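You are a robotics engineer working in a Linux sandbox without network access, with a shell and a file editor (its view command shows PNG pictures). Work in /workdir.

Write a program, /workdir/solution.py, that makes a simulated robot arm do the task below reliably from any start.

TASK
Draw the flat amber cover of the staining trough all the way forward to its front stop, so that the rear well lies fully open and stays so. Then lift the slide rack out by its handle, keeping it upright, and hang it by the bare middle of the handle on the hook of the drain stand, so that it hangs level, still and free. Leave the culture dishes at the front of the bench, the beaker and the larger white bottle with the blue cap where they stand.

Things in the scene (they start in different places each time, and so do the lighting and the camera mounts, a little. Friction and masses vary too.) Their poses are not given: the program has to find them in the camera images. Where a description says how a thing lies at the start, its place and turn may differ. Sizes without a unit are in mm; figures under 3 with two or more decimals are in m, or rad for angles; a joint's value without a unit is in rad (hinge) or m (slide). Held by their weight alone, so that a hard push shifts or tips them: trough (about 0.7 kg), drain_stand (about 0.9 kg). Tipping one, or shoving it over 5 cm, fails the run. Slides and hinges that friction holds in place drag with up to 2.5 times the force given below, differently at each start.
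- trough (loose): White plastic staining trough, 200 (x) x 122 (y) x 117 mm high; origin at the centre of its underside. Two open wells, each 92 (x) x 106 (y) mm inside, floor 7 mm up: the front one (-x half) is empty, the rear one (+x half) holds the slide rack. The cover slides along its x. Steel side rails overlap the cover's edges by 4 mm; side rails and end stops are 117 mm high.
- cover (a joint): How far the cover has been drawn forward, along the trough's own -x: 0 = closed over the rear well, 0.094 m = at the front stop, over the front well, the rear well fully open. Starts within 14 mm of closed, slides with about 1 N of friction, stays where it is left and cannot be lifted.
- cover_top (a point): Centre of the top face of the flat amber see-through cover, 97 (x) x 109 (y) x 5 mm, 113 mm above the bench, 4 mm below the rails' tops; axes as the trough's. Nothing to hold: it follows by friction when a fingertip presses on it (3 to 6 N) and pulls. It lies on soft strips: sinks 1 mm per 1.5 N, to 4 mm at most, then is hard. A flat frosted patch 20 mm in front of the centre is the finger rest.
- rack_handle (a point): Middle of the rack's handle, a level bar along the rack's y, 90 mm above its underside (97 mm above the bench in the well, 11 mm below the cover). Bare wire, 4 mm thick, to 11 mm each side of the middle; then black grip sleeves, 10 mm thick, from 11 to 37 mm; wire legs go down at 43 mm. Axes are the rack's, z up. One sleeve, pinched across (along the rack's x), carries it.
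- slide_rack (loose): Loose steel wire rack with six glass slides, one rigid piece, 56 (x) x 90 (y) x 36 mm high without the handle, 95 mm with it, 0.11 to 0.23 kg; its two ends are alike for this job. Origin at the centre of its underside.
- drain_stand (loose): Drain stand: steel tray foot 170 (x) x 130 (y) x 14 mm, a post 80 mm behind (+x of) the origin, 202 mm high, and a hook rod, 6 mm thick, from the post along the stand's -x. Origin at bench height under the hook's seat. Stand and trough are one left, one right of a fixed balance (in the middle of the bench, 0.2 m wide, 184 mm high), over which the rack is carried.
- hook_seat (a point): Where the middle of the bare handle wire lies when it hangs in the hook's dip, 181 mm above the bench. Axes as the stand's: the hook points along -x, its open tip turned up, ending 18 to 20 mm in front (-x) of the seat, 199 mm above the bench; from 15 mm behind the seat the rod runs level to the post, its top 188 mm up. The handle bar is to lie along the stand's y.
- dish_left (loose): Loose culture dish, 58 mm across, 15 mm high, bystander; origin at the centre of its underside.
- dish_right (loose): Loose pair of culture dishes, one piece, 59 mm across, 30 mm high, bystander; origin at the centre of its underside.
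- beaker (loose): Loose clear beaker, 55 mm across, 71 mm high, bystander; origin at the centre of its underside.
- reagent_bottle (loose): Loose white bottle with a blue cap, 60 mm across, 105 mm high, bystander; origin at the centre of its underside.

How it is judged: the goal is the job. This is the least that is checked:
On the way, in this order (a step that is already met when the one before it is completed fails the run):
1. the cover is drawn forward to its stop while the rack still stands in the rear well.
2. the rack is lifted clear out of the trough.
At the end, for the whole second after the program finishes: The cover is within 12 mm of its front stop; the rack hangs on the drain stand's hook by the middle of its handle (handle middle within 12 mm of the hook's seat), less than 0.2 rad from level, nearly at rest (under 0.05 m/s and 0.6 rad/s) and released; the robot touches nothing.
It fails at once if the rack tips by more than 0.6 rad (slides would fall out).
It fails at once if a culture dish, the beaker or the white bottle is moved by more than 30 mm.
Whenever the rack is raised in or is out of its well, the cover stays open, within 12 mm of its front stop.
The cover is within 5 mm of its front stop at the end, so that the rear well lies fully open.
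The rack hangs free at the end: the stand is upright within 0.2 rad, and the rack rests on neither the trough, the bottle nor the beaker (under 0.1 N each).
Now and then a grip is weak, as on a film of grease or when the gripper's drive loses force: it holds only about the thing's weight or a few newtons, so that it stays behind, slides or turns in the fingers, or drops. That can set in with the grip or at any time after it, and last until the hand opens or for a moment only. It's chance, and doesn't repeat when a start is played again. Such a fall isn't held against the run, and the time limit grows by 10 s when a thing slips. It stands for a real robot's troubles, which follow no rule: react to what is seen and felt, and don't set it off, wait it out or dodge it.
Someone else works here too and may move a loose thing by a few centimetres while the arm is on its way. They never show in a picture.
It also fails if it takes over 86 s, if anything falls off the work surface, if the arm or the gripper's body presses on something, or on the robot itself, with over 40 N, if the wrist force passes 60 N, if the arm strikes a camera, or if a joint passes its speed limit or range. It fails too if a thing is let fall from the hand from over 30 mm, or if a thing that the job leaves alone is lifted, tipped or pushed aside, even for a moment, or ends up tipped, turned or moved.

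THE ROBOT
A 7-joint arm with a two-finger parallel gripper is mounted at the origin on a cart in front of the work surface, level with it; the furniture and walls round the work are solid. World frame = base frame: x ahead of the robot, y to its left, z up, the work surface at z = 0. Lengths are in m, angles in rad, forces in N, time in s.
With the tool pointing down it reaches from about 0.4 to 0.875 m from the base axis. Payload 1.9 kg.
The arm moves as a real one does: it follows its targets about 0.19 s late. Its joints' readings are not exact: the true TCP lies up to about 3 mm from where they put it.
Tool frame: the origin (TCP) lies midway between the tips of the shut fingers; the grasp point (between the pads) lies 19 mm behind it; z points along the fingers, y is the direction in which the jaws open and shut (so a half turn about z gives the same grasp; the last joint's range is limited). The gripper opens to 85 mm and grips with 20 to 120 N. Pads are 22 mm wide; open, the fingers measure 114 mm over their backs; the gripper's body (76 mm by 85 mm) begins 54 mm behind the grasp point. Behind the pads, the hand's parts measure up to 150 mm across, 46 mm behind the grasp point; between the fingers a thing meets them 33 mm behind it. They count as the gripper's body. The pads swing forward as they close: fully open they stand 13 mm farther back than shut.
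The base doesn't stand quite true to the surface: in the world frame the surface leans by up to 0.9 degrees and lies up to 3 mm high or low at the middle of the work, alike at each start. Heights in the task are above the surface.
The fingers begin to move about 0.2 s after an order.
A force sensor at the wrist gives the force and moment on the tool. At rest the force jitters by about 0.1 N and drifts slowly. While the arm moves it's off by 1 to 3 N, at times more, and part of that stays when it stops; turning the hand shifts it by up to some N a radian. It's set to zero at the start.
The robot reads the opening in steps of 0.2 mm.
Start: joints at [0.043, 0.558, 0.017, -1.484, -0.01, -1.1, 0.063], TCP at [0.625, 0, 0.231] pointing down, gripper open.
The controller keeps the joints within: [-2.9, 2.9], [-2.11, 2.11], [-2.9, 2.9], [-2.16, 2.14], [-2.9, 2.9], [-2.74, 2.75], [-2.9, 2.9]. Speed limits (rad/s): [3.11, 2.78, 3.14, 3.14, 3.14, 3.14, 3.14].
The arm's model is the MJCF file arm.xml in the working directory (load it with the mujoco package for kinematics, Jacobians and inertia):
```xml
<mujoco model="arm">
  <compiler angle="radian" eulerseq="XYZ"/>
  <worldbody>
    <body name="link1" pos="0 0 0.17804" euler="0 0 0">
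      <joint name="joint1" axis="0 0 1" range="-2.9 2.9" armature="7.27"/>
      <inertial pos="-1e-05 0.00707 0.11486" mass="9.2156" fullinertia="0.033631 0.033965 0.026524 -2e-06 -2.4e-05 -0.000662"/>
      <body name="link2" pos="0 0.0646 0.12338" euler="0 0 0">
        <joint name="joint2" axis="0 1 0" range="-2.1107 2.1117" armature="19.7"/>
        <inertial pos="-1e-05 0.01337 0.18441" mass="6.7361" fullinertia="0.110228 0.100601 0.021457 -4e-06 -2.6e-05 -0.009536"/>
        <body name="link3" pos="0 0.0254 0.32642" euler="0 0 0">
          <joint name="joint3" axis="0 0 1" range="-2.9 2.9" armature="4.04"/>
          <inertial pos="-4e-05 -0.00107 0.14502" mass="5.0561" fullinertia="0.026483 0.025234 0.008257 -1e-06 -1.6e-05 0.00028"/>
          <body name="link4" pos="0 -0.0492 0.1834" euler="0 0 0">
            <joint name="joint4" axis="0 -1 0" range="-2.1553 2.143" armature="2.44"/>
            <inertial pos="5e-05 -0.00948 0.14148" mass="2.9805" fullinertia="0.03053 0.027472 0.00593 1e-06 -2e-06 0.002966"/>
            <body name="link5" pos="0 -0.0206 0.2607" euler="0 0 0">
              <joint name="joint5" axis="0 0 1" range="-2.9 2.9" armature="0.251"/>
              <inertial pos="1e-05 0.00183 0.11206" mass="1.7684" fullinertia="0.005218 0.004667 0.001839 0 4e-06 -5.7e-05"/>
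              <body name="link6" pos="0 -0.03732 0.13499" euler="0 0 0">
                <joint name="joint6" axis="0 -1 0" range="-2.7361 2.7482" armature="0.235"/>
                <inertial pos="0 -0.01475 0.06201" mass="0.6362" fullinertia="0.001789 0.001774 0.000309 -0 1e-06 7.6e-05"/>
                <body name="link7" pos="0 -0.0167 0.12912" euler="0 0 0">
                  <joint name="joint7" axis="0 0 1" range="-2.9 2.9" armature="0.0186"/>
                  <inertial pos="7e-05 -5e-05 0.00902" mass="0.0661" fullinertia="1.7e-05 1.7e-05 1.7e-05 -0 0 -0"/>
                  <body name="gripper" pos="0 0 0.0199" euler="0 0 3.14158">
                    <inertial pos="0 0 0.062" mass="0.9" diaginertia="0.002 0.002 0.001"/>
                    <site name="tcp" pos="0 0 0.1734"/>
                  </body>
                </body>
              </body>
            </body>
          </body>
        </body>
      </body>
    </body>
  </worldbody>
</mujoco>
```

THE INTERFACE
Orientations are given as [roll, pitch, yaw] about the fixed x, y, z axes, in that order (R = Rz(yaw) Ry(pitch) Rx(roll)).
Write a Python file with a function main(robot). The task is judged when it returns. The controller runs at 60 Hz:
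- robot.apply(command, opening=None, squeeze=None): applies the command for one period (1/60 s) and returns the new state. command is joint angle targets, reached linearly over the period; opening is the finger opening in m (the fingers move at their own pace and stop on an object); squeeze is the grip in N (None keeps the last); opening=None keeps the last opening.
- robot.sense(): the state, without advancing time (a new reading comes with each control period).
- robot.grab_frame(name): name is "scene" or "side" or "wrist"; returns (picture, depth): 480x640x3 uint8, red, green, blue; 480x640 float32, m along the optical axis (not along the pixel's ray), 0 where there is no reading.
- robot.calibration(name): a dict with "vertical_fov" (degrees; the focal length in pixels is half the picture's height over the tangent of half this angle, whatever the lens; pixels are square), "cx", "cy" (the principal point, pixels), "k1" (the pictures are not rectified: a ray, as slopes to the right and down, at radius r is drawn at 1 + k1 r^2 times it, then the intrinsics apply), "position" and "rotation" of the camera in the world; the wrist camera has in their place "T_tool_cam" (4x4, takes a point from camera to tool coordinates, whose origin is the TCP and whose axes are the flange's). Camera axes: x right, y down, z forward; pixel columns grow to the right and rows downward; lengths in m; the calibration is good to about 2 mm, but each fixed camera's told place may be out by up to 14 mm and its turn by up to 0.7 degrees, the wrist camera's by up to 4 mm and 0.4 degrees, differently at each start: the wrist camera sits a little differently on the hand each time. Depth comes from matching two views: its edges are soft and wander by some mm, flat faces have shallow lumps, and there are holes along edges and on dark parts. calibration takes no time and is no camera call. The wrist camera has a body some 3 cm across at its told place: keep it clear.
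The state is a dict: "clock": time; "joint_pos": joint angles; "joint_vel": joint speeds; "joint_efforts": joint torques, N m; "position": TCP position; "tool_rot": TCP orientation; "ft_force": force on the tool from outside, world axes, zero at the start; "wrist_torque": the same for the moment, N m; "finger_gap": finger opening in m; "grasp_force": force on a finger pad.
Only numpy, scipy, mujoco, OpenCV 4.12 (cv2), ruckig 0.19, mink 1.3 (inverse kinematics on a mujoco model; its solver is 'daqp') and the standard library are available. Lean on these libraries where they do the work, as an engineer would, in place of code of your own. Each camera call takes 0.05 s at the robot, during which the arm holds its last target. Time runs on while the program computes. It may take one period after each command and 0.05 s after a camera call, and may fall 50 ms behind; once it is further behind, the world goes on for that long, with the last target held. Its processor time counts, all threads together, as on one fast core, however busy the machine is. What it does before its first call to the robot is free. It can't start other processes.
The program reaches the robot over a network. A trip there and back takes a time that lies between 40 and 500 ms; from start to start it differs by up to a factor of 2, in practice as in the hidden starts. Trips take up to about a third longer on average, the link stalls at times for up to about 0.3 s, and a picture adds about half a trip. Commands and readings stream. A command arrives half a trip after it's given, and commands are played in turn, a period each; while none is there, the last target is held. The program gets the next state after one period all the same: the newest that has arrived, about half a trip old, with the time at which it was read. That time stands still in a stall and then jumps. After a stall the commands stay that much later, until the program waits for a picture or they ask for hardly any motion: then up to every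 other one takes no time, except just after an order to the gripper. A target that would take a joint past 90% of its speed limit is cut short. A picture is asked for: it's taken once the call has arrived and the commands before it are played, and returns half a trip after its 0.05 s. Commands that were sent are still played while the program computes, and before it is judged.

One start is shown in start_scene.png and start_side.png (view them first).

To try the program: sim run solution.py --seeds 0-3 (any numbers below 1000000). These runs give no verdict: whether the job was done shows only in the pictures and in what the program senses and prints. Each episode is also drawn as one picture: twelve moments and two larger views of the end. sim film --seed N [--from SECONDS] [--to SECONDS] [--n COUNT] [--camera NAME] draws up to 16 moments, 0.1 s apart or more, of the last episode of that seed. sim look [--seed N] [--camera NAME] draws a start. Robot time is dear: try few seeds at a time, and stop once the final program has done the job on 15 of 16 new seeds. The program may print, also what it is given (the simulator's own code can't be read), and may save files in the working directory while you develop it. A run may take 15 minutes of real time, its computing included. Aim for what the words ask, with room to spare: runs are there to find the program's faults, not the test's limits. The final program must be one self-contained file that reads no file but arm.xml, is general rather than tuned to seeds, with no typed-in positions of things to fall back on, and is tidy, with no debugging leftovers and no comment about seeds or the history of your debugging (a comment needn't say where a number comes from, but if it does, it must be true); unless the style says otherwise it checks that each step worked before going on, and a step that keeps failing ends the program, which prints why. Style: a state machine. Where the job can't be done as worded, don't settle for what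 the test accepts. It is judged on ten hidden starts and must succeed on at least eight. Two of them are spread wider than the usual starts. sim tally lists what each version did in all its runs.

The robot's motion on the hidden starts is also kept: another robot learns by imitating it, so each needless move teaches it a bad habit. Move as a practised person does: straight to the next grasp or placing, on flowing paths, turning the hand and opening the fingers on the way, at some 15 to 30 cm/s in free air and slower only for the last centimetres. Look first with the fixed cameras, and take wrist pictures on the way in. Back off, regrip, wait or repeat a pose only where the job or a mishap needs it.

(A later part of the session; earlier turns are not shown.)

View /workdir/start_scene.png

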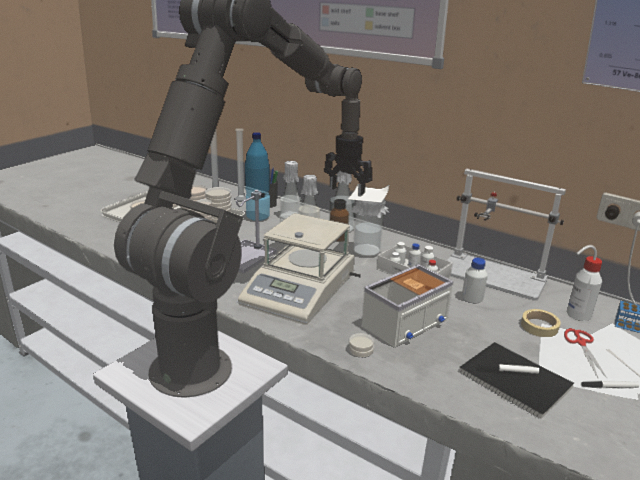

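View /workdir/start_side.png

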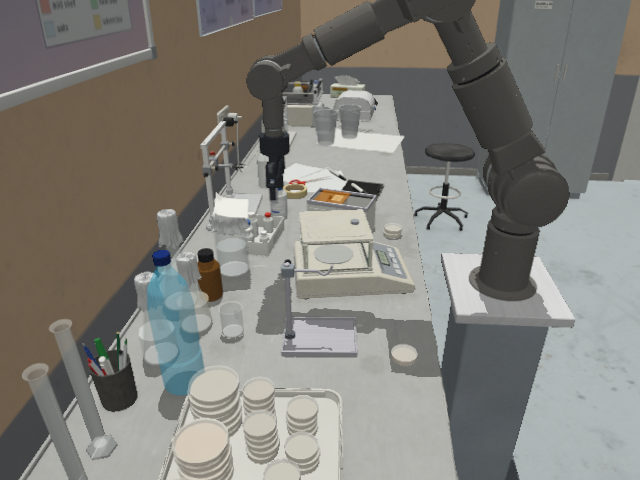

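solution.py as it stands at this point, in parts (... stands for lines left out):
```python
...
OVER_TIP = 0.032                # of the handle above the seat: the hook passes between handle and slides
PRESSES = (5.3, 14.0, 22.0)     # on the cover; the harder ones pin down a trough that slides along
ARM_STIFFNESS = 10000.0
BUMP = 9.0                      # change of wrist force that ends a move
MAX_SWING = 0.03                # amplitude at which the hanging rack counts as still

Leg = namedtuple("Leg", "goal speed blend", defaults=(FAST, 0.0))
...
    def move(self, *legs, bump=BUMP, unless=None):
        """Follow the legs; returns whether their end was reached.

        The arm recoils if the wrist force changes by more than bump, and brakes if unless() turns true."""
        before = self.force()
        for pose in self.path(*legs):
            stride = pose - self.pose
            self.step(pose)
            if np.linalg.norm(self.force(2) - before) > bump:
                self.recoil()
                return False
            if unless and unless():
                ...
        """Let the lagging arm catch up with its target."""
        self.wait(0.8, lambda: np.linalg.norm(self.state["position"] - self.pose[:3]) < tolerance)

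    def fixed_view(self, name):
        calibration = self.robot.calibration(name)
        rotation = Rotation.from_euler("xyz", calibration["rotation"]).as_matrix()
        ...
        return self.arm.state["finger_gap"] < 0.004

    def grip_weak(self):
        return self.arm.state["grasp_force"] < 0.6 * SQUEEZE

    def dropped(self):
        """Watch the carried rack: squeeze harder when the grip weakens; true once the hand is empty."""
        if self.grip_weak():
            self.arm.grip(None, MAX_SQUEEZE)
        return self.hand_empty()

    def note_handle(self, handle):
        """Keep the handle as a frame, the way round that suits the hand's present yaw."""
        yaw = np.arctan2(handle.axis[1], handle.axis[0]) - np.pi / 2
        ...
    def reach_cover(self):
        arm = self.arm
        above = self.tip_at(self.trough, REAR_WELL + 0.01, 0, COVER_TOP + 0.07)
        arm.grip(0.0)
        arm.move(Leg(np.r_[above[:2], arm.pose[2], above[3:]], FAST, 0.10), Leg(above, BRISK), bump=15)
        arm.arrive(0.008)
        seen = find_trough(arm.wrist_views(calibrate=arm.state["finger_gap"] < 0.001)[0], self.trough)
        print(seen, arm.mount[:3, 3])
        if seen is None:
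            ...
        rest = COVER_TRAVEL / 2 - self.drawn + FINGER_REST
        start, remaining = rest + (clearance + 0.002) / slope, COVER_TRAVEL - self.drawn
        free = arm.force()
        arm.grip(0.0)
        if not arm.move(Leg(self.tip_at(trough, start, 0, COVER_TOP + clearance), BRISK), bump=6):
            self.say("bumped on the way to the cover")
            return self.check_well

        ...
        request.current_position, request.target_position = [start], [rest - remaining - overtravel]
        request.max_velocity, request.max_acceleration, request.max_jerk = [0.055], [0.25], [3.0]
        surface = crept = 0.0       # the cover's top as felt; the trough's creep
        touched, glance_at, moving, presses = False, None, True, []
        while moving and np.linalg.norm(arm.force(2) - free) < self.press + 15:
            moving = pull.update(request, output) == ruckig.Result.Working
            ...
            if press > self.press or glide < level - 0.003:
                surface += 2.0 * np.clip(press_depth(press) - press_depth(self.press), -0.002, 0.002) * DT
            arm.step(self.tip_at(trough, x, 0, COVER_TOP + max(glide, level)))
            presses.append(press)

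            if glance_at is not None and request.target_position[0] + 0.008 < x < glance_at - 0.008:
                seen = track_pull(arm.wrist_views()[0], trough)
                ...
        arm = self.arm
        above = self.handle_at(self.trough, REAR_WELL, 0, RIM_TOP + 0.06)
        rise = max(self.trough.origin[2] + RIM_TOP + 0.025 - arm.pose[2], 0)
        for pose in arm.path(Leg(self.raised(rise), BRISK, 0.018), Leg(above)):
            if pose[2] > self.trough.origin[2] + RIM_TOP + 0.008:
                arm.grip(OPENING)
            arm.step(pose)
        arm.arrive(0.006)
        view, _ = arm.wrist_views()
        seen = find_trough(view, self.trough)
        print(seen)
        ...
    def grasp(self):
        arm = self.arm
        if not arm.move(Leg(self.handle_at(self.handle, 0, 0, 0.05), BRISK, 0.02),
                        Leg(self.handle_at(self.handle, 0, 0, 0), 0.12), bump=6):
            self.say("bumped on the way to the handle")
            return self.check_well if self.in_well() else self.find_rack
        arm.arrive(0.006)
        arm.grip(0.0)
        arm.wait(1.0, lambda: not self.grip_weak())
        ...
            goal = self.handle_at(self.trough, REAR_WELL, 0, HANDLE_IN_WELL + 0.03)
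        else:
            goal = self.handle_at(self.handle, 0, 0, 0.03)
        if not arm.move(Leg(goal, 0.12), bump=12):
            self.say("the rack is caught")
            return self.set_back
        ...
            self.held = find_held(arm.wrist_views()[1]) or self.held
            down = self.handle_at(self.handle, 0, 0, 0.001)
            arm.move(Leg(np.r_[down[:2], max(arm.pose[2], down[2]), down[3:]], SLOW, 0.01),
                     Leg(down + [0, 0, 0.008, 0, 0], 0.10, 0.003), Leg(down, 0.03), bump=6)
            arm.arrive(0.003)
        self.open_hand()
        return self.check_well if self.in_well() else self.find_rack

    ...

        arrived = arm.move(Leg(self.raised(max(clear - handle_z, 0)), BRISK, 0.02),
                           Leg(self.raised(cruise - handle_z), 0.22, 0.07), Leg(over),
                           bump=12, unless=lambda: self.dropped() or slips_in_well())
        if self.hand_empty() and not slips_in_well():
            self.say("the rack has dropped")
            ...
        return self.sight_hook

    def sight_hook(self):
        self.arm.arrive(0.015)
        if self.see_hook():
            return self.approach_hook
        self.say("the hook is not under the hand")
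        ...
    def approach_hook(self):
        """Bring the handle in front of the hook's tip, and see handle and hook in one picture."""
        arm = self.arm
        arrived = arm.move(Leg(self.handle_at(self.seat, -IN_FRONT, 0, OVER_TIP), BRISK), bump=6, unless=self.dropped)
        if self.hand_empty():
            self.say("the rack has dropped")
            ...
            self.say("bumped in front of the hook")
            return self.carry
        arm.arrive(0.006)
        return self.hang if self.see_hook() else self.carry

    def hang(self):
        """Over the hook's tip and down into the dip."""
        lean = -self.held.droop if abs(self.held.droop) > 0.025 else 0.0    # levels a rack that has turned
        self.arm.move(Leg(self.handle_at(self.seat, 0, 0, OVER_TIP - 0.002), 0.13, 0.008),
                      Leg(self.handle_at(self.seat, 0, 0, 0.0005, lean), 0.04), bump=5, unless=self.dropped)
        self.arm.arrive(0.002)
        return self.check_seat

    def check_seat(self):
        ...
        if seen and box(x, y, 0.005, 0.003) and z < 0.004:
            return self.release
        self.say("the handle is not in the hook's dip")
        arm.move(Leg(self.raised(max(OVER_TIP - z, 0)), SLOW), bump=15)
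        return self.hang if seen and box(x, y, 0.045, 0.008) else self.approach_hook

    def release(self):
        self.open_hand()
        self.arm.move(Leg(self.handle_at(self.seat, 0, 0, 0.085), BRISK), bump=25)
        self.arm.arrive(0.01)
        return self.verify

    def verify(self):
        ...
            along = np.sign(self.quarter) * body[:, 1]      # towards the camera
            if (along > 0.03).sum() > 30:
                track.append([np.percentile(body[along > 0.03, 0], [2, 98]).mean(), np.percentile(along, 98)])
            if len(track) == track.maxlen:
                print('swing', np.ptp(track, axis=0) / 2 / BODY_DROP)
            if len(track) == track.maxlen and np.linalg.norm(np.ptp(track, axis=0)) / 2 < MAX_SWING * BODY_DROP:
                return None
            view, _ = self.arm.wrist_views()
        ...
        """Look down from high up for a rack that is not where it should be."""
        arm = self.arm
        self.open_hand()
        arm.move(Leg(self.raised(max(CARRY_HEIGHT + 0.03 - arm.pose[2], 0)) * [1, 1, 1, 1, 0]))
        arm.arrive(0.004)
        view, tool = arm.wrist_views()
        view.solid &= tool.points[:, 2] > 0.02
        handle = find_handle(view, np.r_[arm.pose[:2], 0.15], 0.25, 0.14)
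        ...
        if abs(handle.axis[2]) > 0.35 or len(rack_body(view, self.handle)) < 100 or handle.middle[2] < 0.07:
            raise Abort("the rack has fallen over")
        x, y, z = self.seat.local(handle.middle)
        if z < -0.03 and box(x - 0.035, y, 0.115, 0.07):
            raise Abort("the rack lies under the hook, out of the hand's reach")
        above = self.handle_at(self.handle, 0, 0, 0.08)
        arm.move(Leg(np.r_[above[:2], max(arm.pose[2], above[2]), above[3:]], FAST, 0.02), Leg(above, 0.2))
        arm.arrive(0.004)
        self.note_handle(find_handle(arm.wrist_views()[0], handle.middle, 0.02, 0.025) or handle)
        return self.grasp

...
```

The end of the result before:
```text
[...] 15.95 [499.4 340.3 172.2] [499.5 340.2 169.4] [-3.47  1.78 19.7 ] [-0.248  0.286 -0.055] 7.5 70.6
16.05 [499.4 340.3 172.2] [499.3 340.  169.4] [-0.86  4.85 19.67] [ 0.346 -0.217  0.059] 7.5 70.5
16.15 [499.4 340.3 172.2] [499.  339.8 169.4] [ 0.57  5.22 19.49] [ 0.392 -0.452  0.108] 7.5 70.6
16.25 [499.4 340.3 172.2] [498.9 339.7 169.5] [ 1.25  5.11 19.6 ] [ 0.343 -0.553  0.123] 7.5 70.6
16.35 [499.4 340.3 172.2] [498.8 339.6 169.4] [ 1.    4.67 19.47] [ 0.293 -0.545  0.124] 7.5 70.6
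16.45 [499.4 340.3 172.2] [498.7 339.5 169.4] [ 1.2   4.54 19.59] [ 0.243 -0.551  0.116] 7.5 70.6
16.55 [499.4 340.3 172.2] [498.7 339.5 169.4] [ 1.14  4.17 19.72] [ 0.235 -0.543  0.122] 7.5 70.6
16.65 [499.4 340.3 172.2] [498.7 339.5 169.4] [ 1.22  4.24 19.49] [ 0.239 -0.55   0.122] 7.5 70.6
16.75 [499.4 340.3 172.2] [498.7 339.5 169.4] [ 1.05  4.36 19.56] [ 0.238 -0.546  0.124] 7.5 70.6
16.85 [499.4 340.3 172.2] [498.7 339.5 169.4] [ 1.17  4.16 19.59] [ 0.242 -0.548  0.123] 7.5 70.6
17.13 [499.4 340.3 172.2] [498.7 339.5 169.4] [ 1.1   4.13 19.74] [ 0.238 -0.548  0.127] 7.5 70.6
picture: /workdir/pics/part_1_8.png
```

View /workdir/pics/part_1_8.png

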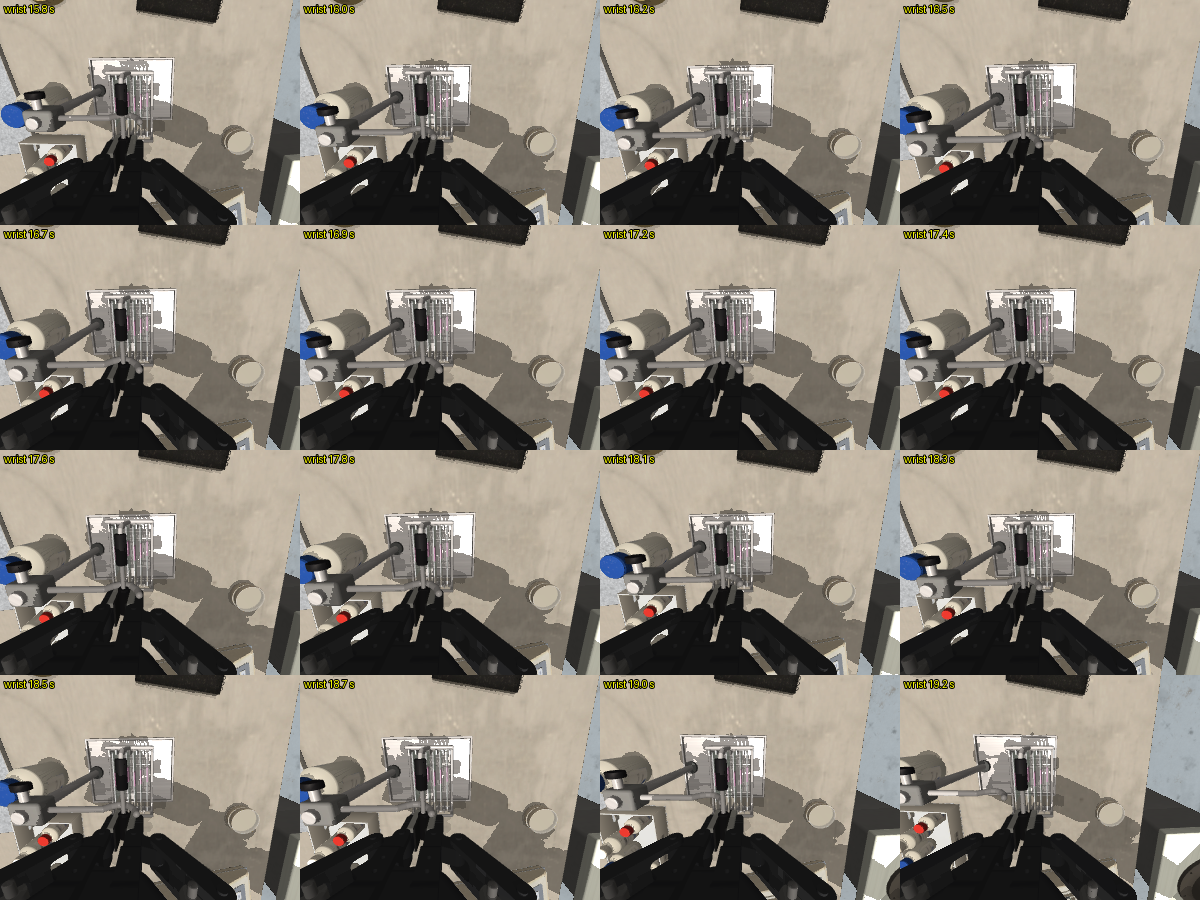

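```bash
cd /workdir; python - <<'E'
import re
s=open('solution.py').read()
def R(a,b):
    global s
    assert s.count(a)==1,a
    s=s.replace(a,b)
def B(a,b,new):
    global s
    i=s.index(a);j=s.index(b,i);s=s[:i]+new+s[j:]
R("            if len(track) == track.maxlen:\n                print('swing', np.ptp(track, axis=0) / 2 / BODY_DROP)\n","")
s=''.join(l for l in s.splitlines(True) if not (l.strip().startswith('print(') and 'clock' not in l))
R("            presses.append(press)\n","")
R("touched, glance_at, moving, presses = False, None, True, []","touched, glance_at, moving = False, None, True")
B("    def move(","    def fixed_view",'''    def move(self, *legs, bump=np.inf, unless=None, within=None):
        """Follow the legs and, if asked, let the lagging arm come within a distance of their end.

        The arm recoils if the wrist force changes by more than bump, and brakes if unless() turns true.
        Returns whether it got to the end."""
        before, poses = self.force(), self.path(*legs)
        for i in range(len(poses) + round(0.8 / DT)):
            if i >= len(poses) and (within is None or np.linalg.norm(self.state["position"] - self.pose[:3]) < within):
                break
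            pose = poses[min(i, len(poses) - 1)]
            stride = pose - self.pose
            self.step(pose)
            if np.linalg.norm(self.force(2) - before) > bump:
                self.recoil()
                return False
            if unless and unless():
                for share in np.linspace(1, 0, 8)[1:]:
                    self.step(self.pose + share * stride)
                return False
        return True

    def recoil(self):
        """Take the target, which runs ahead of the arm, quickly back to just behind the arm."""
        start, back = self.pose, np.r_[self.state["position"] - self.pose[:3], 0, 0]
        lead = np.linalg.norm(back) + 1e-6
        for covered in profile(lead + 0.004, 0.4, 8.0, 400.0):
            self.step(start + back * covered / lead)
        self.wait(0.35)

    def wait(self, seconds, until=None):
        """Hold the pose for some time, or until a condition is met; returns whether it was."""
        for _ in range(round(seconds / DT)):
            if until and until():
                return True
            self.step(self.pose)
        return False

''')
R("BUMP = 9.0                      # change of wrist force that ends a move\n","BUMP, HARD_BUMP = 6.0, 12.0     # change of wrist force that ends a careful move, and a fast one\n")
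R('''        arm.move(Leg(np.r_[above[:2], arm.pose[2], above[3:]], FAST, 0.10), Leg(above, BRISK), bump=15)
        arm.arrive(0.008)
''','''        level = np.r_[above[:2], max(arm.pose[2], above[2]), above[3:]]
        if not arm.move(Leg(level, FAST, 0.10), Leg(above, BRISK), bump=HARD_BUMP, within=0.008):
            raise Abort("the hand struck something on its way to the trough")
''')
R("BRISK), bump=6):\n            self.say(\"bumped on the way to the cover","BRISK), bump=BUMP):\n            self.say(\"bumped on the way to the cover")
B("        for pose in arm.path(Leg(self.raised(rise)","        view, _ = arm.wrist_views()",'''
        def open_when_clear():
            if arm.pose[2] > self.trough.origin[2] + RIM_TOP + 0.008:
                arm.grip(OPENING)

        arm.move(Leg(self.raised(rise), BRISK, 0.018), Leg(above), each=open_when_clear, within=0.006)
''')
R("bump=np.inf, unless=None, within=None):","bump=np.inf, unless=None, within=None, each=None):")
R("turns true.\n        Returns whether it got","turns true;\n        each() is called at every period.  Returns whether it got")
R("            stride = pose - self.pose\n","            stride = pose - self.pose\n            if each:\n                each()\n")
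R('''Leg(self.handle_at(self.handle, 0, 0, 0), 0.12), bump=6):''','''Leg(self.handle_at(self.handle, 0, 0, 0), 0.12 if self.in_well() else SLOW),
                        bump=BUMP, within=0.006):''')
R("        arm.arrive(0.006)\n        arm.grip(0.0)","        arm.grip(0.0)")
R("Leg(goal, 0.12), bump=12)","Leg(goal, 0.12), bump=HARD_BUMP)")
R("Leg(down, 0.03), bump=6)\n            arm.arrive(0.003)\n","Leg(down, 0.03), bump=BUMP, within=0.003)\n")
R("bump=12, unless=lambda: self.dropped() or slips_in_well())","bump=HARD_BUMP, within=0.015, each=self.tighten,\n                           unless=lambda: self.hand_empty() or slips_in_well())")
R("        self.arm.arrive(0.015)\n","")
B("    def dropped(self)","    def note_handle",'''    def tighten(self):
        if self.grip_weak():
            self.arm.grip(None, MAX_SQUEEZE)

''')
R("0.6 * SQUEEZE","0.8 * SQUEEZE")
R("BRISK), bump=6, unless=self.dropped)","BRISK),\n                           bump=BUMP, within=0.006, each=self.tighten, unless=self.hand_empty)")
R("        arm.arrive(0.006)\n        return self.hang","        return self.hang")
R("0.04), bump=5, unless=self.dropped)\n        self.arm.arrive(0.002)\n","0.04),\n                      bump=BUMP, within=0.002, each=self.tighten, unless=self.hand_empty)\n")
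B("        arm.move(Leg(self.raised(max(OVER_TIP - z, 0))","    def release",'''        # Rise, and line up sideways before moving along the hook, so that no finger catches its tip.
        up = self.raised(max(OVER_TIP - z, 0))
        if not seen:
            arm.move(Leg(up, SLOW), within=0.004)
            return self.approach_hook
        arm.move(Leg(up, SLOW, 0.01), Leg(self.handle_at(self.seat, x, 0, OVER_TIP), SLOW), within=0.004)
        return self.hang

''')
R("BRISK), bump=25)\n        self.arm.arrive(0.01)\n","BRISK), within=0.01)\n")
R("* [1, 1, 1, 1, 0]))\n        arm.arrive(0.004)\n","* [1, 1, 1, 1, 0]), within=0.004)\n")
R("Leg(above, 0.2))\n        arm.arrive(0.004)\n","Leg(above, 0.2),\n                 bump=HARD_BUMP, within=0.004)\n")
R("box(x - 0.035, y, 0.115, 0.07)","box(x - 0.035, y, 0.1, 0.07)")
assert 'arrive(' not in s
open('solution.py','w').write(s)
E
cat -n solution.py | sed -n '1,60p;355,900p'; awk 'length>120' solution.py
```

```text
     1	"""Open the staining trough and hang its slide rack on the drain stand.
     2	
     3	A state machine (class Job) on top of a motion layer (class Arm) and a few
     4	detectors that work on depth pictures (class View).  Units: m, rad, N, s.
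     5	A hand pose is [x, y, z, yaw, lean]: the tool points down, turned by yaw, and
     6	leans about the axis along which the jaws shut.
     7	"""
     8	from collections import Counter, deque, namedtuple
     9	from copy import copy
    10	from itertools import combinations
    11	
    12	import cv2
    13	import mink
    14	import mujoco
    15	import numpy as np
    16	import ruckig
    17	from scipy import ndimage
    18	from scipy.optimize import least_squares
    19	from scipy.spatial.transform import Rotation, Slerp
    20	from scipy.stats import theilslopes
    21	
    22	cv2.setNumThreads(1)
    23	DT = 1 / 60
    24	FAR = 99.0                      # beyond any depth reading
    25	
    26	# Trough and cover, in the trough's frame.
    27	RIM_LENGTH, RIM_WIDTH = 0.198, 0.115     # as the rim shows in depth pictures
    28	COVER_TOP, COVER_THICKNESS, COVER_LENGTH, COVER_TRAVEL = 0.113, 0.005, 0.097, 0.094
    29	COVER_SINK, COVER_SINK_FORCE = 0.004, 6.0       # beyond this the cover is hard
    30	FINGER_REST = -0.020            # from the cover's centre
    31	FRONT_LIMIT = -0.083            # for the fingertips, which must not meet the end stop
    32	REAR_WELL = 0.048               # x of the well's centre
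    33	RIM_TOP = 0.117
    34	# Rack.
    35	HANDLE_HEIGHT, HANDLE_IN_WELL = 0.090, 0.097
    36	SLEEVE_MIDDLE, SLEEVE_RADIUS, WIRE_RADIUS = 0.024, 0.005, 0.002
    37	BODY_DROP = 0.054               # from the handle down to the top of the slides
    38	# Stand.  The hook's centre line is (x, z) from the seat.
    39	SEAT_HEIGHT, POST_X, ROD_RADIUS = 0.181, 0.080, 0.003
    40	HOOK_LINE = 1e-3 * np.array([[-16.5, 15], [-12.5, 3.3], [-6.3, -3.2], [0, -5],
    41	                             [6.4, -3.1], [15, 4], [70, 4]])
    42	# Hand.
    43	PAD_HALF_WIDTH, GRASP_DEPTH = 0.011, 0.019
    44	PAD_EDGE = 0.004                # the pads' visible edge lies this far behind the TCP
    45	GRIP_OFFSET = 0.026             # from the handle's middle to the middle of the pads
    46	OPENING, SQUEEZE, MAX_SQUEEZE = 0.032, 70.0, 120.0
    47	# Motion.
    48	FAST, BRISK, SLOW = 0.28, 0.16, 0.06
    49	CARRY_HEIGHT = 0.315            # of the handle: the rack clears the balance and the post
    50	IN_FRONT = 0.07                 # of the seat, where the rack comes down to hook height
    51	OVER_TIP = 0.032                # of the handle above the seat: the hook passes between handle and slides
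    52	PRESSES = (5.3, 14.0, 22.0)     # on the cover; the harder ones pin down a trough that slides along
    53	ARM_STIFFNESS = 10000.0
    54	BUMP, HARD_BUMP = 6.0, 12.0     # change of wrist force that ends a careful move, and a fast one
    55	MAX_SWING = 0.03                # amplitude at which the hanging rack counts as still
    56	
    57	Leg = namedtuple("Leg", "goal speed blend", defaults=(FAST, 0.0))
    58	Bar = namedtuple("Bar", "middle axis")
    59	Held = namedtuple("Held", "middle droop")       # in the tool frame; droop: the free end points down
    60	NOMINAL_HOLD = Held(np.array([GRIP_OFFSET, 0, -GRASP_DEPTH]), 0.0)
   355	                continue
   356	            # The picture gives a truer outline than the depth does.
   357	            black = view.brightness < np.median(view.brightness[core]) + 28
   358	            outline = (cv2.dilate(blob, np.ones((7, 7), np.uint8)).ravel() > 0) & black
   359	            distance = np.median(view.depth[measured]) + 0.85 * SLEEVE_RADIUS
   360	            sleeves.append(Bar(view.eye + view.rays[outline].mean(axis=0) * distance, axes[:, 2]))
   361	    return sleeves
   362	
   363	
   364	def find_handle(view, guess, reach, rise):
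   365	    """The rack's handle, within reach of the point guess and within rise of its height; None if not seen."""
   366	    offset = view.points - np.float32(guess)
   367	    region = box(offset[:, 0], offset[:, 1], reach + 0.04, reach + 0.04) & (abs(offset[:, 2]) < rise)
   368	    for a, b in combinations(find_sleeves(view, region), 2):
   369	        distance = np.linalg.norm(a.middle - b.middle)
   370	        handle = Bar((a.middle + b.middle) / 2, (a.middle - b.middle) / distance)
   371	        in_line = min(abs(a.axis @ handle.axis), abs(b.axis @ handle.axis)) > 0.96
   372	        if in_line and abs(distance - 2 * SLEEVE_MIDDLE) < 0.005 and np.hypot(*(handle.middle - guess)[:2]) < reach:
   373	            return handle
   374	    return None
   375	
   376	
   377	def find_held(view):
   378	    """How the handle lies in the fingers, from its free half; the view is in the tool frame."""
   379	    x, y, z = view.points.T
   380	    between = view.solid & box(y, z + 0.005, 0.012, 0.035)
   381	    sleeves = find_sleeves(view, between & (abs(x - 0.052) < 0.028))
   382	    if not sleeves:
   383	        return None
   384	    sleeve = min((bar.middle for bar in sleeves), key=lambda middle: middle[2])
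   385	    along = x - sleeve[0]
   386	    ridge = between & view.measured & (abs(y - sleeve[1]) < 0.0015) & (abs(z - sleeve[2]) < 0.006 + 0.5 * abs(along))
   387	    on_sleeve, on_wire = ridge & (abs(along) < 0.009), ridge & (abs(along + SLEEVE_MIDDLE) < 0.007)
   388	    ridge = np.flatnonzero(on_sleeve | on_wire)[::3]
   389	    if len(ridge) < 10:
   390	        return None
   391	    droop = np.arctan(theilslopes(z[ridge] + np.where(on_sleeve[ridge], SLEEVE_RADIUS, WIRE_RADIUS), along[ridge])[0])
   392	    return Held(sleeve - SLEEVE_MIDDLE * np.array([np.cos(droop), 0, np.sin(droop)]), droop)
   393	
   394	
   395	def rack_body(view, frame):
   396	    """Points at the top of the rack's body, in the frame of its handle."""
   397	    q = frame.local(view.points[view.solid & (abs(view.points[:, 2] - frame.origin[2] + BODY_DROP + 0.004) < 0.012)])
   398	    return q[box(q[:, 0], q[:, 1], 0.042, 0.06)]
   399	
   400	
   401	def find_hook(view, guess, ignore):
   402	    """Frame of the hook's seat near the frame guess, leaving out some pixels; None if not seen."""
   403	    p = view.points
   404	    p = p[view.solid & ~ignore & (abs(p[:, 2] - guess.origin[2] - 0.008) < 0.022)]
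   405	    plan = Plan(guess.world(POST_X / 2, 0, 0), 0.14, 0.002)
   406	    score, xy, yaw = plan.match([plan.draw(p)], hook_shape, 0.08, guess.yaw + np.arange(-0.35, 0.36, 0.07))
   407	    if score < 0.3:
   408	        return None
   409	    rough = Frame(Frame(np.r_[xy, guess.origin[2]], yaw).world(-POST_X / 2, 0, 0), yaw)
   410	    x, y, _ = rough.local(p).T
   411	    rod = box(x - 0.017, y, 0.041, 0.009)
   412	    level = rod & (x > 0.018)
   413	    if level.sum() < 20:
   414	        return None
   415	    height = np.median(p[level, 2]) - HOOK_LINE[-1, 1] - ROD_RADIUS
   416	    p = p[rod][::rod.sum() // 300 + 1]
   417	    starts, spans = HOOK_LINE[:-1], np.diff(HOOK_LINE, axis=0)
   418	
   419	    def misfit(pose):
   420	        q = Frame(pose[:3], pose[3]).local(p)
   421	        offset = q[:, None, ::2] - starts
   422	        offset -= np.clip((offset * spans).sum(-1) / (spans ** 2).sum(-1), 0, 1)[..., None] * spans
   423	        distance = np.sqrt((offset ** 2).sum(-1).min(axis=1) + q[:, 1] ** 2)
   424	        return np.r_[distance - ROD_RADIUS, 0.3 * rough.local(pose[:3])[0]]
   425	
   426	    fit = least_squares(misfit, [*rough.origin[:2], height, yaw], loss="soft_l1", f_scale=0.001,
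   427	                        x_scale=[1, 1, 1, 30], max_nfev=15)
   428	    return Frame(fit.x[:3], fit.x[3]) if np.median(abs(fit.fun)) < 0.001 else None
   429	
   430	
   431	# ------------------------------------------------------------------ motion
   432	
   433	def profile(length, speed, acceleration=0.8, jerk=6.0):
   434	    """Distance covered at each control period of a smooth move from rest to rest."""
   435	    request, trajectory = ruckig.InputParameter(1), ruckig.Trajectory(1)
   436	    request.target_position = [length]
   437	    request.max_velocity, request.max_acceleration, request.max_jerk = [speed], [acceleration], [jerk]
   438	    ruckig.Ruckig(1).calculate(request, trajectory)
   439	    times = np.minimum(np.arange(1, trajectory.duration / DT + 1) * DT, trajectory.duration)
   440	    return np.array([trajectory.at_time(t)[0][0] for t in times])
   441	
   442	
   443	def press_depth(force):
   444	    """How far below the cover's top the fingertips' target must lie to press with this force."""
   445	    return COVER_SINK * min(force / COVER_SINK_FORCE, 1) + max(force - COVER_SINK_FORCE, 0) / ARM_STIFFNESS
   446	
   447	
   448	class Arm:
   449	    """Streams hand poses to the robot and takes pictures."""
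   450	
   451	    TURN_RATE = 1.7
   452	    PICTURE_AGE = 0.06      # of a picture, against the state that comes back with it
   453	
   454	    def __init__(self, robot):
   455	        model = mujoco.MjModel.from_xml_path("arm.xml")
   456	        self.configuration = mink.Configuration(model)
   457	        # Close to the base the elbow meets its limit; the hand then leans a little and keeps its place.
   458	        self.tool_task = mink.FrameTask("tcp", "site", position_cost=50.0, orientation_cost=1.0)
   459	        self.elbow_task = mink.PostureTask(model, cost=[0, 0, 5.0, 0, 0, 0, 0])
   460	        self.limits = [mink.ConfigurationLimit(model, min_distance_from_limits=0.03)]
   461	
   462	        self.robot = robot
   463	        self.state = robot.sense()
   464	        self.configuration.update(self.state["joint_pos"])
   465	        self.elbow_task.set_target(self.state["joint_pos"])
   466	        self.pose = np.r_[self.state["position"], self.state["tool_rot"][2], 0.0]
   467	        self.opening = self.squeeze = None
   468	        self.forces = deque([self.state["ft_force"]], maxlen=8)
   469	        calibration = robot.calibration("wrist")
   470	        self.picture_position = None        # of the TCP in the last wrist picture
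   471	        self.wrist_rays = pixel_rays(calibration)
   472	        self.mount = np.array(calibration["T_tool_cam"])
   473	
   474	    def grip(self, opening, squeeze=SQUEEZE):
   475	        """Order the fingers with the next command."""
   476	        self.opening, self.squeeze = opening, squeeze
   477	
   478	    def step(self, pose):
   479	        self.pose = np.array(pose)
   480	        rotation = mink.SO3.from_matrix(hand_rotation(*pose[3:]))
   481	        self.tool_task.set_target(mink.SE3.from_rotation_and_translation(rotation, self.pose[:3]))
   482	        for _ in range(2):
   483	            velocity = mink.solve_ik(self.configuration, [self.tool_task, self.elbow_task], DT, "daqp",
   484	                                     damping=1e-3, limits=self.limits)
   485	            self.configuration.integrate_inplace(velocity, DT)
   486	        self.state = self.robot.apply(self.configuration.q.copy(), self.opening, self.squeeze)
   487	        self.opening = self.squeeze = None
   488	        self.forces.append(self.state["ft_force"])
   489	
   490	    def force(self, samples=8):
   491	        """The wrist force, averaged over the last readings."""
   492	        return np.mean(list(self.forces)[-samples:], axis=0)
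   493	
   494	    def path(self, *legs):
   495	        """Poses along straight legs; each next leg sets in when blend metres of this one are left."""
   496	        parts, start, begin = [], self.pose, 0
   497	        for goal, speed, blend in legs:
   498	            change = goal - start
   499	            length = max(np.linalg.norm(change[:3]), abs(change[3:]).max() * speed / self.TURN_RATE, 1e-5)
   500	            covered = profile(length, speed)
   501	            parts.append((begin, np.outer(np.diff(covered, prepend=0) / length, change)))
   502	            start, begin = goal, begin + int(np.searchsorted(covered, length - blend - 1e-9))
   503	        steps = np.zeros((max(first + len(part) for first, part in parts), len(start)))
   504	        for first, part in parts:
   505	            steps[first:first + len(part)] += part
   506	        return self.pose + np.cumsum(steps, axis=0)
   507	
   508	    def move(self, *legs, bump=np.inf, unless=None, within=None, each=None):
   509	        """Follow the legs and, if asked, let the lagging arm come within a distance of their end.
   510	
   511	        The arm recoils if the wrist force changes by more than bump, and brakes if unless() turns true;
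   512	        each() is called at every period.  Returns whether it got to the end."""
   513	        before, poses = self.force(), self.path(*legs)
   514	        for i in range(len(poses) + round(0.8 / DT)):
   515	            if i >= len(poses) and (within is None or np.linalg.norm(self.state["position"] - self.pose[:3]) < within):
   516	                break
   517	            pose = poses[min(i, len(poses) - 1)]
   518	            stride = pose - self.pose
   519	            if each:
   520	                each()
   521	            self.step(pose)
   522	            if np.linalg.norm(self.force(2) - before) > bump:
   523	                self.recoil()
   524	                return False
   525	            if unless and unless():
   526	                for share in np.linspace(1, 0, 8)[1:]:
   527	                    self.step(self.pose + share * stride)
   528	                return False
   529	        return True
   530	
   531	    def recoil(self):
   532	        """Take the target, which runs ahead of the arm, quickly back to just behind the arm."""
   533	        start, back = self.pose, np.r_[self.state["position"] - self.pose[:3], 0, 0]
   534	        lead = np.linalg.norm(back) + 1e-6
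   535	        for covered in profile(lead + 0.004, 0.4, 8.0, 400.0):
   536	            self.step(start + back * covered / lead)
   537	        self.wait(0.35)
   538	
   539	    def wait(self, seconds, until=None):
   540	        """Hold the pose for some time, or until a condition is met; returns whether it was."""
   541	        for _ in range(round(seconds / DT)):
   542	            if until and until():
   543	                return True
   544	            self.step(self.pose)
   545	        return False
   546	
   547	    def fixed_view(self, name):
   548	        calibration = self.robot.calibration(name)
   549	        rotation = Rotation.from_euler("xyz", calibration["rotation"]).as_matrix()
   550	        return View(*self.robot.grab_frame(name), pixel_rays(calibration), rotation, calibration["position"])
   551	
   552	    def wrist_views(self, calibrate=False):
   553	        """One wrist picture, in the world frame and in the tool frame.
   554	
   555	        With the fingers shut, the picture can first be used to correct the camera's place."""
   556	        before = self.state
   557	        tool = View(*self.robot.grab_frame("wrist"), self.wrist_rays, self.mount[:3, :3], self.mount[:3, 3].copy())
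< truncated lines 264-346 >
...abs(z) < 0.03
   641	
   642	    def open_hand(self):
   643	        self.arm.grip(OPENING)
   644	        if not self.arm.wait(1.5, lambda: self.arm.state["finger_gap"] > 0.015):
   645	            raise Abort("the fingers do not open")
   646	        self.held = NOMINAL_HOLD
   647	
   648	    def see_hook(self):
   649	        """Update the hold and the hook's seat from one picture; returns whether the hook was seen."""
   650	        world, tool = self.arm.wrist_views()
   651	        self.held = find_held(tool) or self.held
   652	        x, y, z = tool.points.T
   653	        hand_and_handle = (z < -0.042) | ((abs(y) < 0.009) & (z < 0.05)) | (box(x, y, 0.013, 0.022) & (z < 0.002))
   654	        seat = find_hook(world, self.seat, hand_and_handle)
   655	        self.seat = seat or self.seat
   656	        return seat is not None
   657	
   658	    # States
   659	
   660	    def look_around(self):
   661	        trough, stand = survey({-1: self.arm.fixed_view("scene"), 1: self.arm.fixed_view("side")})
   662	        if trough is None or stand is None:
   663	            self.say("the trough or the stand is not to be seen")
   664	            return self.look_around
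   665	        self.trough, self.seat = trough, Frame(stand.world(0, 0, SEAT_HEIGHT), stand.yaw)
   666	        # Of the two ways round, take the one that keeps the last joint further from its limits.
   667	        bearings = [np.arctan2(f.origin[1], f.origin[0]) - f.yaw for f in (trough, stand)]
   668	        self.quarter = np.pi / 2 if sum(bearings) > 0 else -np.pi / 2
   669	        return self.reach_cover
   670	
   671	    def reach_cover(self):
   672	        arm = self.arm
   673	        above = self.tip_at(self.trough, REAR_WELL + 0.01, 0, COVER_TOP + 0.07)
   674	        arm.grip(0.0)
   675	        level = np.r_[above[:2], max(arm.pose[2], above[2]), above[3:]]
   676	        if not arm.move(Leg(level, FAST, 0.10), Leg(above, BRISK), bump=HARD_BUMP, within=0.008):
   677	            raise Abort("the hand struck something on its way to the trough")
   678	        seen = find_trough(arm.wrist_views(calibrate=arm.state["finger_gap"] < 0.001)[0], self.trough)
   679	        if seen is None:
   680	            self.say("the trough is not under the hand")
   681	            return self.look_around
   682	        self.trough, self.drawn = seen
   683	        return self.draw_cover
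   684	
   685	    def draw_cover(self):
   686	        """Glide onto the finger rest in the direction of the pull, and pull with a steady press.
   687	
   688	        Landing on the move keeps the joints from reversing in contact, where
   689	        their friction would drive the fingers into the cover."""
   690	        arm, trough = self.arm, self.trough
   691	        slope, clearance, overtravel, glance_after = 0.25, 0.005, 0.003, 0.02
   692	        rest = COVER_TRAVEL / 2 - self.drawn + FINGER_REST
   693	        start, remaining = rest + (clearance + 0.002) / slope, COVER_TRAVEL - self.drawn
   694	        free = arm.force()
   695	        arm.grip(0.0)
   696	        if not arm.move(Leg(self.tip_at(trough, start, 0, COVER_TOP + clearance), BRISK), bump=BUMP):
   697	            self.say("bumped on the way to the cover")
   698	            return self.check_well
   699	
   700	        pull, request, output = ruckig.Ruckig(1, DT), ruckig.InputParameter(1), ruckig.OutputParameter(1)
   701	        request.current_position, request.target_position = [start], [rest - remaining - overtravel]
   702	        request.max_velocity, request.max_acceleration, request.max_jerk = [0.055], [0.25], [3.0]
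   703	        surface = crept = 0.0       # the cover's top as felt; the trough's creep
   704	        touched, glance_at, moving = False, None, True
   705	        while moving and np.linalg.norm(arm.force(2) - free) < self.press + 15:
   706	            moving = pull.update(request, output) == ruckig.Result.Working
   707	            output.pass_to_input(request)
   708	            x = output.new_position[0]
   709	            # The two pads share the press; the wrist sensor is coarser and backs them up.
   710	            press = max(2 * arm.state["grasp_force"], arm.force(3)[2] - free[2] - 2.0)
   711	            at, _, height = trough.local(arm.state["position"])
   712	            if not touched and press > 1.0:
   713	                touched, surface = True, height - COVER_TOP + press_depth(press)
   714	            if glance_at is None and press > 2.8:       # from here on the cover follows
   715	                glance_at = at - glance_after
   716	                request.target_position = [max(at - remaining - overtravel, FRONT_LIMIT)]
   717	            glide, level = clearance - slope * (start - x), surface - press_depth(self.press)
   718	            if press > self.press or glide < level - 0.003:
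   719	                surface += 2.0 * np.clip(press_depth(press) - press_depth(self.press), -0.002, 0.002) * DT
   720	            arm.step(self.tip_at(trough, x, 0, COVER_TOP + max(glide, level)))
   721	
   722	            if glance_at is not None and request.target_position[0] + 0.008 < x < glance_at - 0.008:
   723	                seen = track_pull(arm.wrist_views()[0], trough)
   724	                glance_at = -np.inf
   725	                if seen:
   726	                    if seen[0] > crept + 0.003:
   727	                        self.press_harder()
   728	                        glance_at = at - 1.5 * glance_after
   729	                    crept, drawn = seen
   730	                    end = trough.local(arm.picture_position)[0] - (COVER_TRAVEL - drawn) - overtravel
   731	                    request.target_position = [np.clip(end, FRONT_LIMIT - crept, x - 0.006)]
   732	        self.trough = Frame(trough.world(-crept, 0, 0), trough.yaw)
   733	        return self.check_well
   734	
   735	    def check_well(self):
   736	        """Hop to above the rear well, opening the fingers, and see cover and rack."""
   737	        arm = self.arm
   738	        above = self.handle_at(self.trough, REAR_WELL, 0, RIM_TOP + 0.06)
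   739	        rise = max(self.trough.origin[2] + RIM_TOP + 0.025 - arm.pose[2], 0)
   740	
   741	        def open_when_clear():
   742	            if arm.pose[2] > self.trough.origin[2] + RIM_TOP + 0.008:
   743	                arm.grip(OPENING)
   744	
   745	        arm.move(Leg(self.raised(rise), BRISK, 0.018), Leg(above), each=open_when_clear, within=0.006)
   746	        view, _ = arm.wrist_views()
   747	        seen = find_trough(view, self.trough)
   748	        if seen is None:
   749	            self.say("the trough is not under the hand")
   750	            return self.check_well
   751	        crept = -self.trough.local(seen[0].origin)[0]
   752	        self.trough, self.drawn = seen
   753	        if self.drawn < COVER_TRAVEL - 0.001:
   754	            self.say(f"the cover is {1e3 * (COVER_TRAVEL - self.drawn):.0f} mm short of its stop")
   755	            if crept > 0.004:
   756	                self.press_harder()
   757	            return self.draw_cover
   758	        handle = find_handle(view, self.trough.world(REAR_WELL, 0, HANDLE_IN_WELL), 0.025, 0.015)
   759	        if handle is None:
   760	            self.say("the rack is not to be seen in the well")
   761	            return self.find_rack
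   762	        self.note_handle(handle)
   763	        return self.grasp
   764	
   765	    def grasp(self):
   766	        arm = self.arm
   767	        if not arm.move(Leg(self.handle_at(self.handle, 0, 0, 0.05), BRISK, 0.02),
   768	                        Leg(self.handle_at(self.handle, 0, 0, 0), 0.12 if self.in_well() else SLOW),
   769	                        bump=BUMP, within=0.006):
   770	            self.say("bumped on the way to the handle")
   771	            return self.check_well if self.in_well() else self.find_rack
   772	        arm.grip(0.0)
   773	        arm.wait(1.0, lambda: not self.grip_weak())
   774	        if self.grip_weak() or abs(arm.state["finger_gap"] - 0.009) > 0.004:
   775	            self.say("no firm hold on the sleeve")
   776	            return self.set_back
   777	        return self.try_hold
   778	
   779	    def try_hold(self):
   780	        """Lift a little, to the middle of the well, and see that the rack comes along straight."""
   781	        arm = self.arm
   782	        if self.in_well():
   783	            goal = self.handle_at(self.trough, REAR_WELL, 0, HANDLE_IN_WELL + 0.03)
   784	        else:
   785	            goal = self.handle_at(self.handle, 0, 0, 0.03)
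   786	        if not arm.move(Leg(goal, 0.12), bump=HARD_BUMP):
   787	            self.say("the rack is caught")
   788	            return self.set_back
   789	        held = find_held(arm.wrist_views()[1])
   790	        if held is None or self.grip_weak() or abs(held.droop) > 0.08 or held.middle[2] > 0.006 - GRASP_DEPTH:
   791	            self.say("the rack slips")
   792	            return self.set_back
   793	        self.held = held
   794	        return self.approach_hook if self.on_hook() else self.carry
   795	
   796	    def set_back(self):
   797	        """Put the rack down where it was taken and let go, for a fresh grip."""
   798	        arm = self.arm
   799	        if not self.hand_empty():
   800	            self.held = find_held(arm.wrist_views()[1]) or self.held
   801	            down = self.handle_at(self.handle, 0, 0, 0.001)
   802	            arm.move(Leg(np.r_[down[:2], max(arm.pose[2], down[2]), down[3:]], SLOW, 0.01),
   803	                     Leg(down + [0, 0, 0.008, 0, 0], 0.10, 0.003), Leg(down, 0.03), bump=BUMP, within=0.003)
   804	        self.open_hand()
   805	        return self.check_well if self.in_well() else self.find_rack
   806	
   807	    def carry(self):
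   808	        """Up out of the well and over the balance, to above the front of the hook."""
   809	        arm = self.arm
   810	        handle_z = arm.pose[2] + GRASP_DEPTH
   811	        clear, cruise = RIM_TOP + HANDLE_HEIGHT, max(CARRY_HEIGHT, handle_z)
   812	        over = self.handle_at(self.seat, -IN_FRONT, 0, cruise - self.seat.origin[2])
   813	
   814	        def slips_in_well():
   815	            return self.in_well() and self.grip_weak() and arm.pose[2] + GRASP_DEPTH < clear
   816	
   817	        arrived = arm.move(Leg(self.raised(max(clear - handle_z, 0)), BRISK, 0.02),
   818	                           Leg(self.raised(cruise - handle_z), 0.22, 0.07), Leg(over),
   819	                           bump=HARD_BUMP, within=0.015, each=self.tighten,
   820	                           unless=lambda: self.hand_empty() or slips_in_well())
   821	        if self.hand_empty() and not slips_in_well():
   822	            self.say("the rack has dropped")
   823	            return self.find_rack
   824	        if not arrived:
   825	            if np.linalg.norm(arm.pose[:2] - self.handle.origin[:2]) > 0.06:
   826	                raise Abort("the rack struck something on its way")
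   827	            self.say("the rack slips or is caught")
   828	            return self.set_back
   829	        return self.sight_hook
   830	
   831	    def sight_hook(self):
   832	        if self.see_hook():
   833	            return self.approach_hook
   834	        self.say("the hook is not under the hand")
   835	        _, stand = survey({-1: self.arm.fixed_view("scene"), 1: self.arm.fixed_view("side")})
   836	        if stand:
   837	            self.seat = Frame(stand.world(0, 0, SEAT_HEIGHT), stand.yaw)
   838	        return self.carry
   839	
   840	    def approach_hook(self):
   841	        """Bring the handle in front of the hook's tip, and see handle and hook in one picture."""
   842	        arm = self.arm
   843	        arrived = arm.move(Leg(self.handle_at(self.seat, -IN_FRONT, 0, OVER_TIP), BRISK),
   844	                           bump=BUMP, within=0.006, each=self.tighten, unless=self.hand_empty)
   845	        if self.hand_empty():
   846	            self.say("the rack has dropped")
   847	            return self.find_rack
   848	        if not arrived:
   849	            self.say("bumped in front of the hook")
   850	            return self.carry
   851	        return self.hang if self.see_hook() else self.carry
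   852	
   853	    def hang(self):
   854	        """Over the hook's tip and down into the dip."""
   855	        lean = -self.held.droop if abs(self.held.droop) > 0.025 else 0.0    # levels a rack that has turned
   856	        self.arm.move(Leg(self.handle_at(self.seat, 0, 0, OVER_TIP - 0.002), 0.13, 0.008),
   857	                      Leg(self.handle_at(self.seat, 0, 0, 0.0005, lean), 0.04),
   858	                      bump=BUMP, within=0.002, each=self.tighten, unless=self.hand_empty)
   859	        return self.check_seat
   860	
   861	    def check_seat(self):
   862	        """See that the bare middle lies in the dip before letting go; the stand may have been moved."""
   863	        arm = self.arm
   864	        if self.hand_empty():
   865	            self.say("the rack has left the hand")
   866	            return self.release
   867	        seen = self.see_hook()
   868	        x, y, z = self.seat.local(arm.state["position"] + hand_rotation(*arm.pose[3:]) @ self.held.middle)
   869	        if seen and box(x, y, 0.005, 0.003) and z < 0.004:
   870	            return self.release
   871	        self.say("the handle is not in the hook's dip")
   872	        # Rise, and line up sideways before moving along the hook, so that no finger catches its tip.
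   873	        up = self.raised(max(OVER_TIP - z, 0))
   874	        if not seen:
   875	            arm.move(Leg(up, SLOW), within=0.004)
   876	            return self.approach_hook
   877	        arm.move(Leg(up, SLOW, 0.01), Leg(self.handle_at(self.seat, x, 0, OVER_TIP), SLOW), within=0.004)
   878	        return self.hang
   879	
   880	    def release(self):
   881	        self.open_hand()
   882	        self.arm.move(Leg(self.handle_at(self.seat, 0, 0, 0.085), BRISK), within=0.01)
   883	        return self.verify
   884	
   885	    def verify(self):
   886	        """See that the rack hangs in the seat, level, and watch until it swings no more than a little."""
   887	        view, _ = self.arm.wrist_views()
   888	        handle = find_handle(view, self.seat.origin, 0.05, 0.03)
   889	        if handle is None:
   890	            self.say("the rack is not on the hook")
   891	            return self.find_rack
   892	        self.note_handle(handle)
   893	        if np.linalg.norm(handle.middle - self.seat.origin) > 0.009 or abs(handle.axis[2]) > 0.15:
   894	            self.say("the rack hangs askew")
   895	            return self.grasp
   896	        track = deque(maxlen=5)
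   897	        for _ in range(120):
   898	            body = rack_body(view, self.handle)
   899	            along = np.sign(self.quarter) * body[:, 1]      # towards the camera
   900	            if (along > 0.03).sum() > 30:
```

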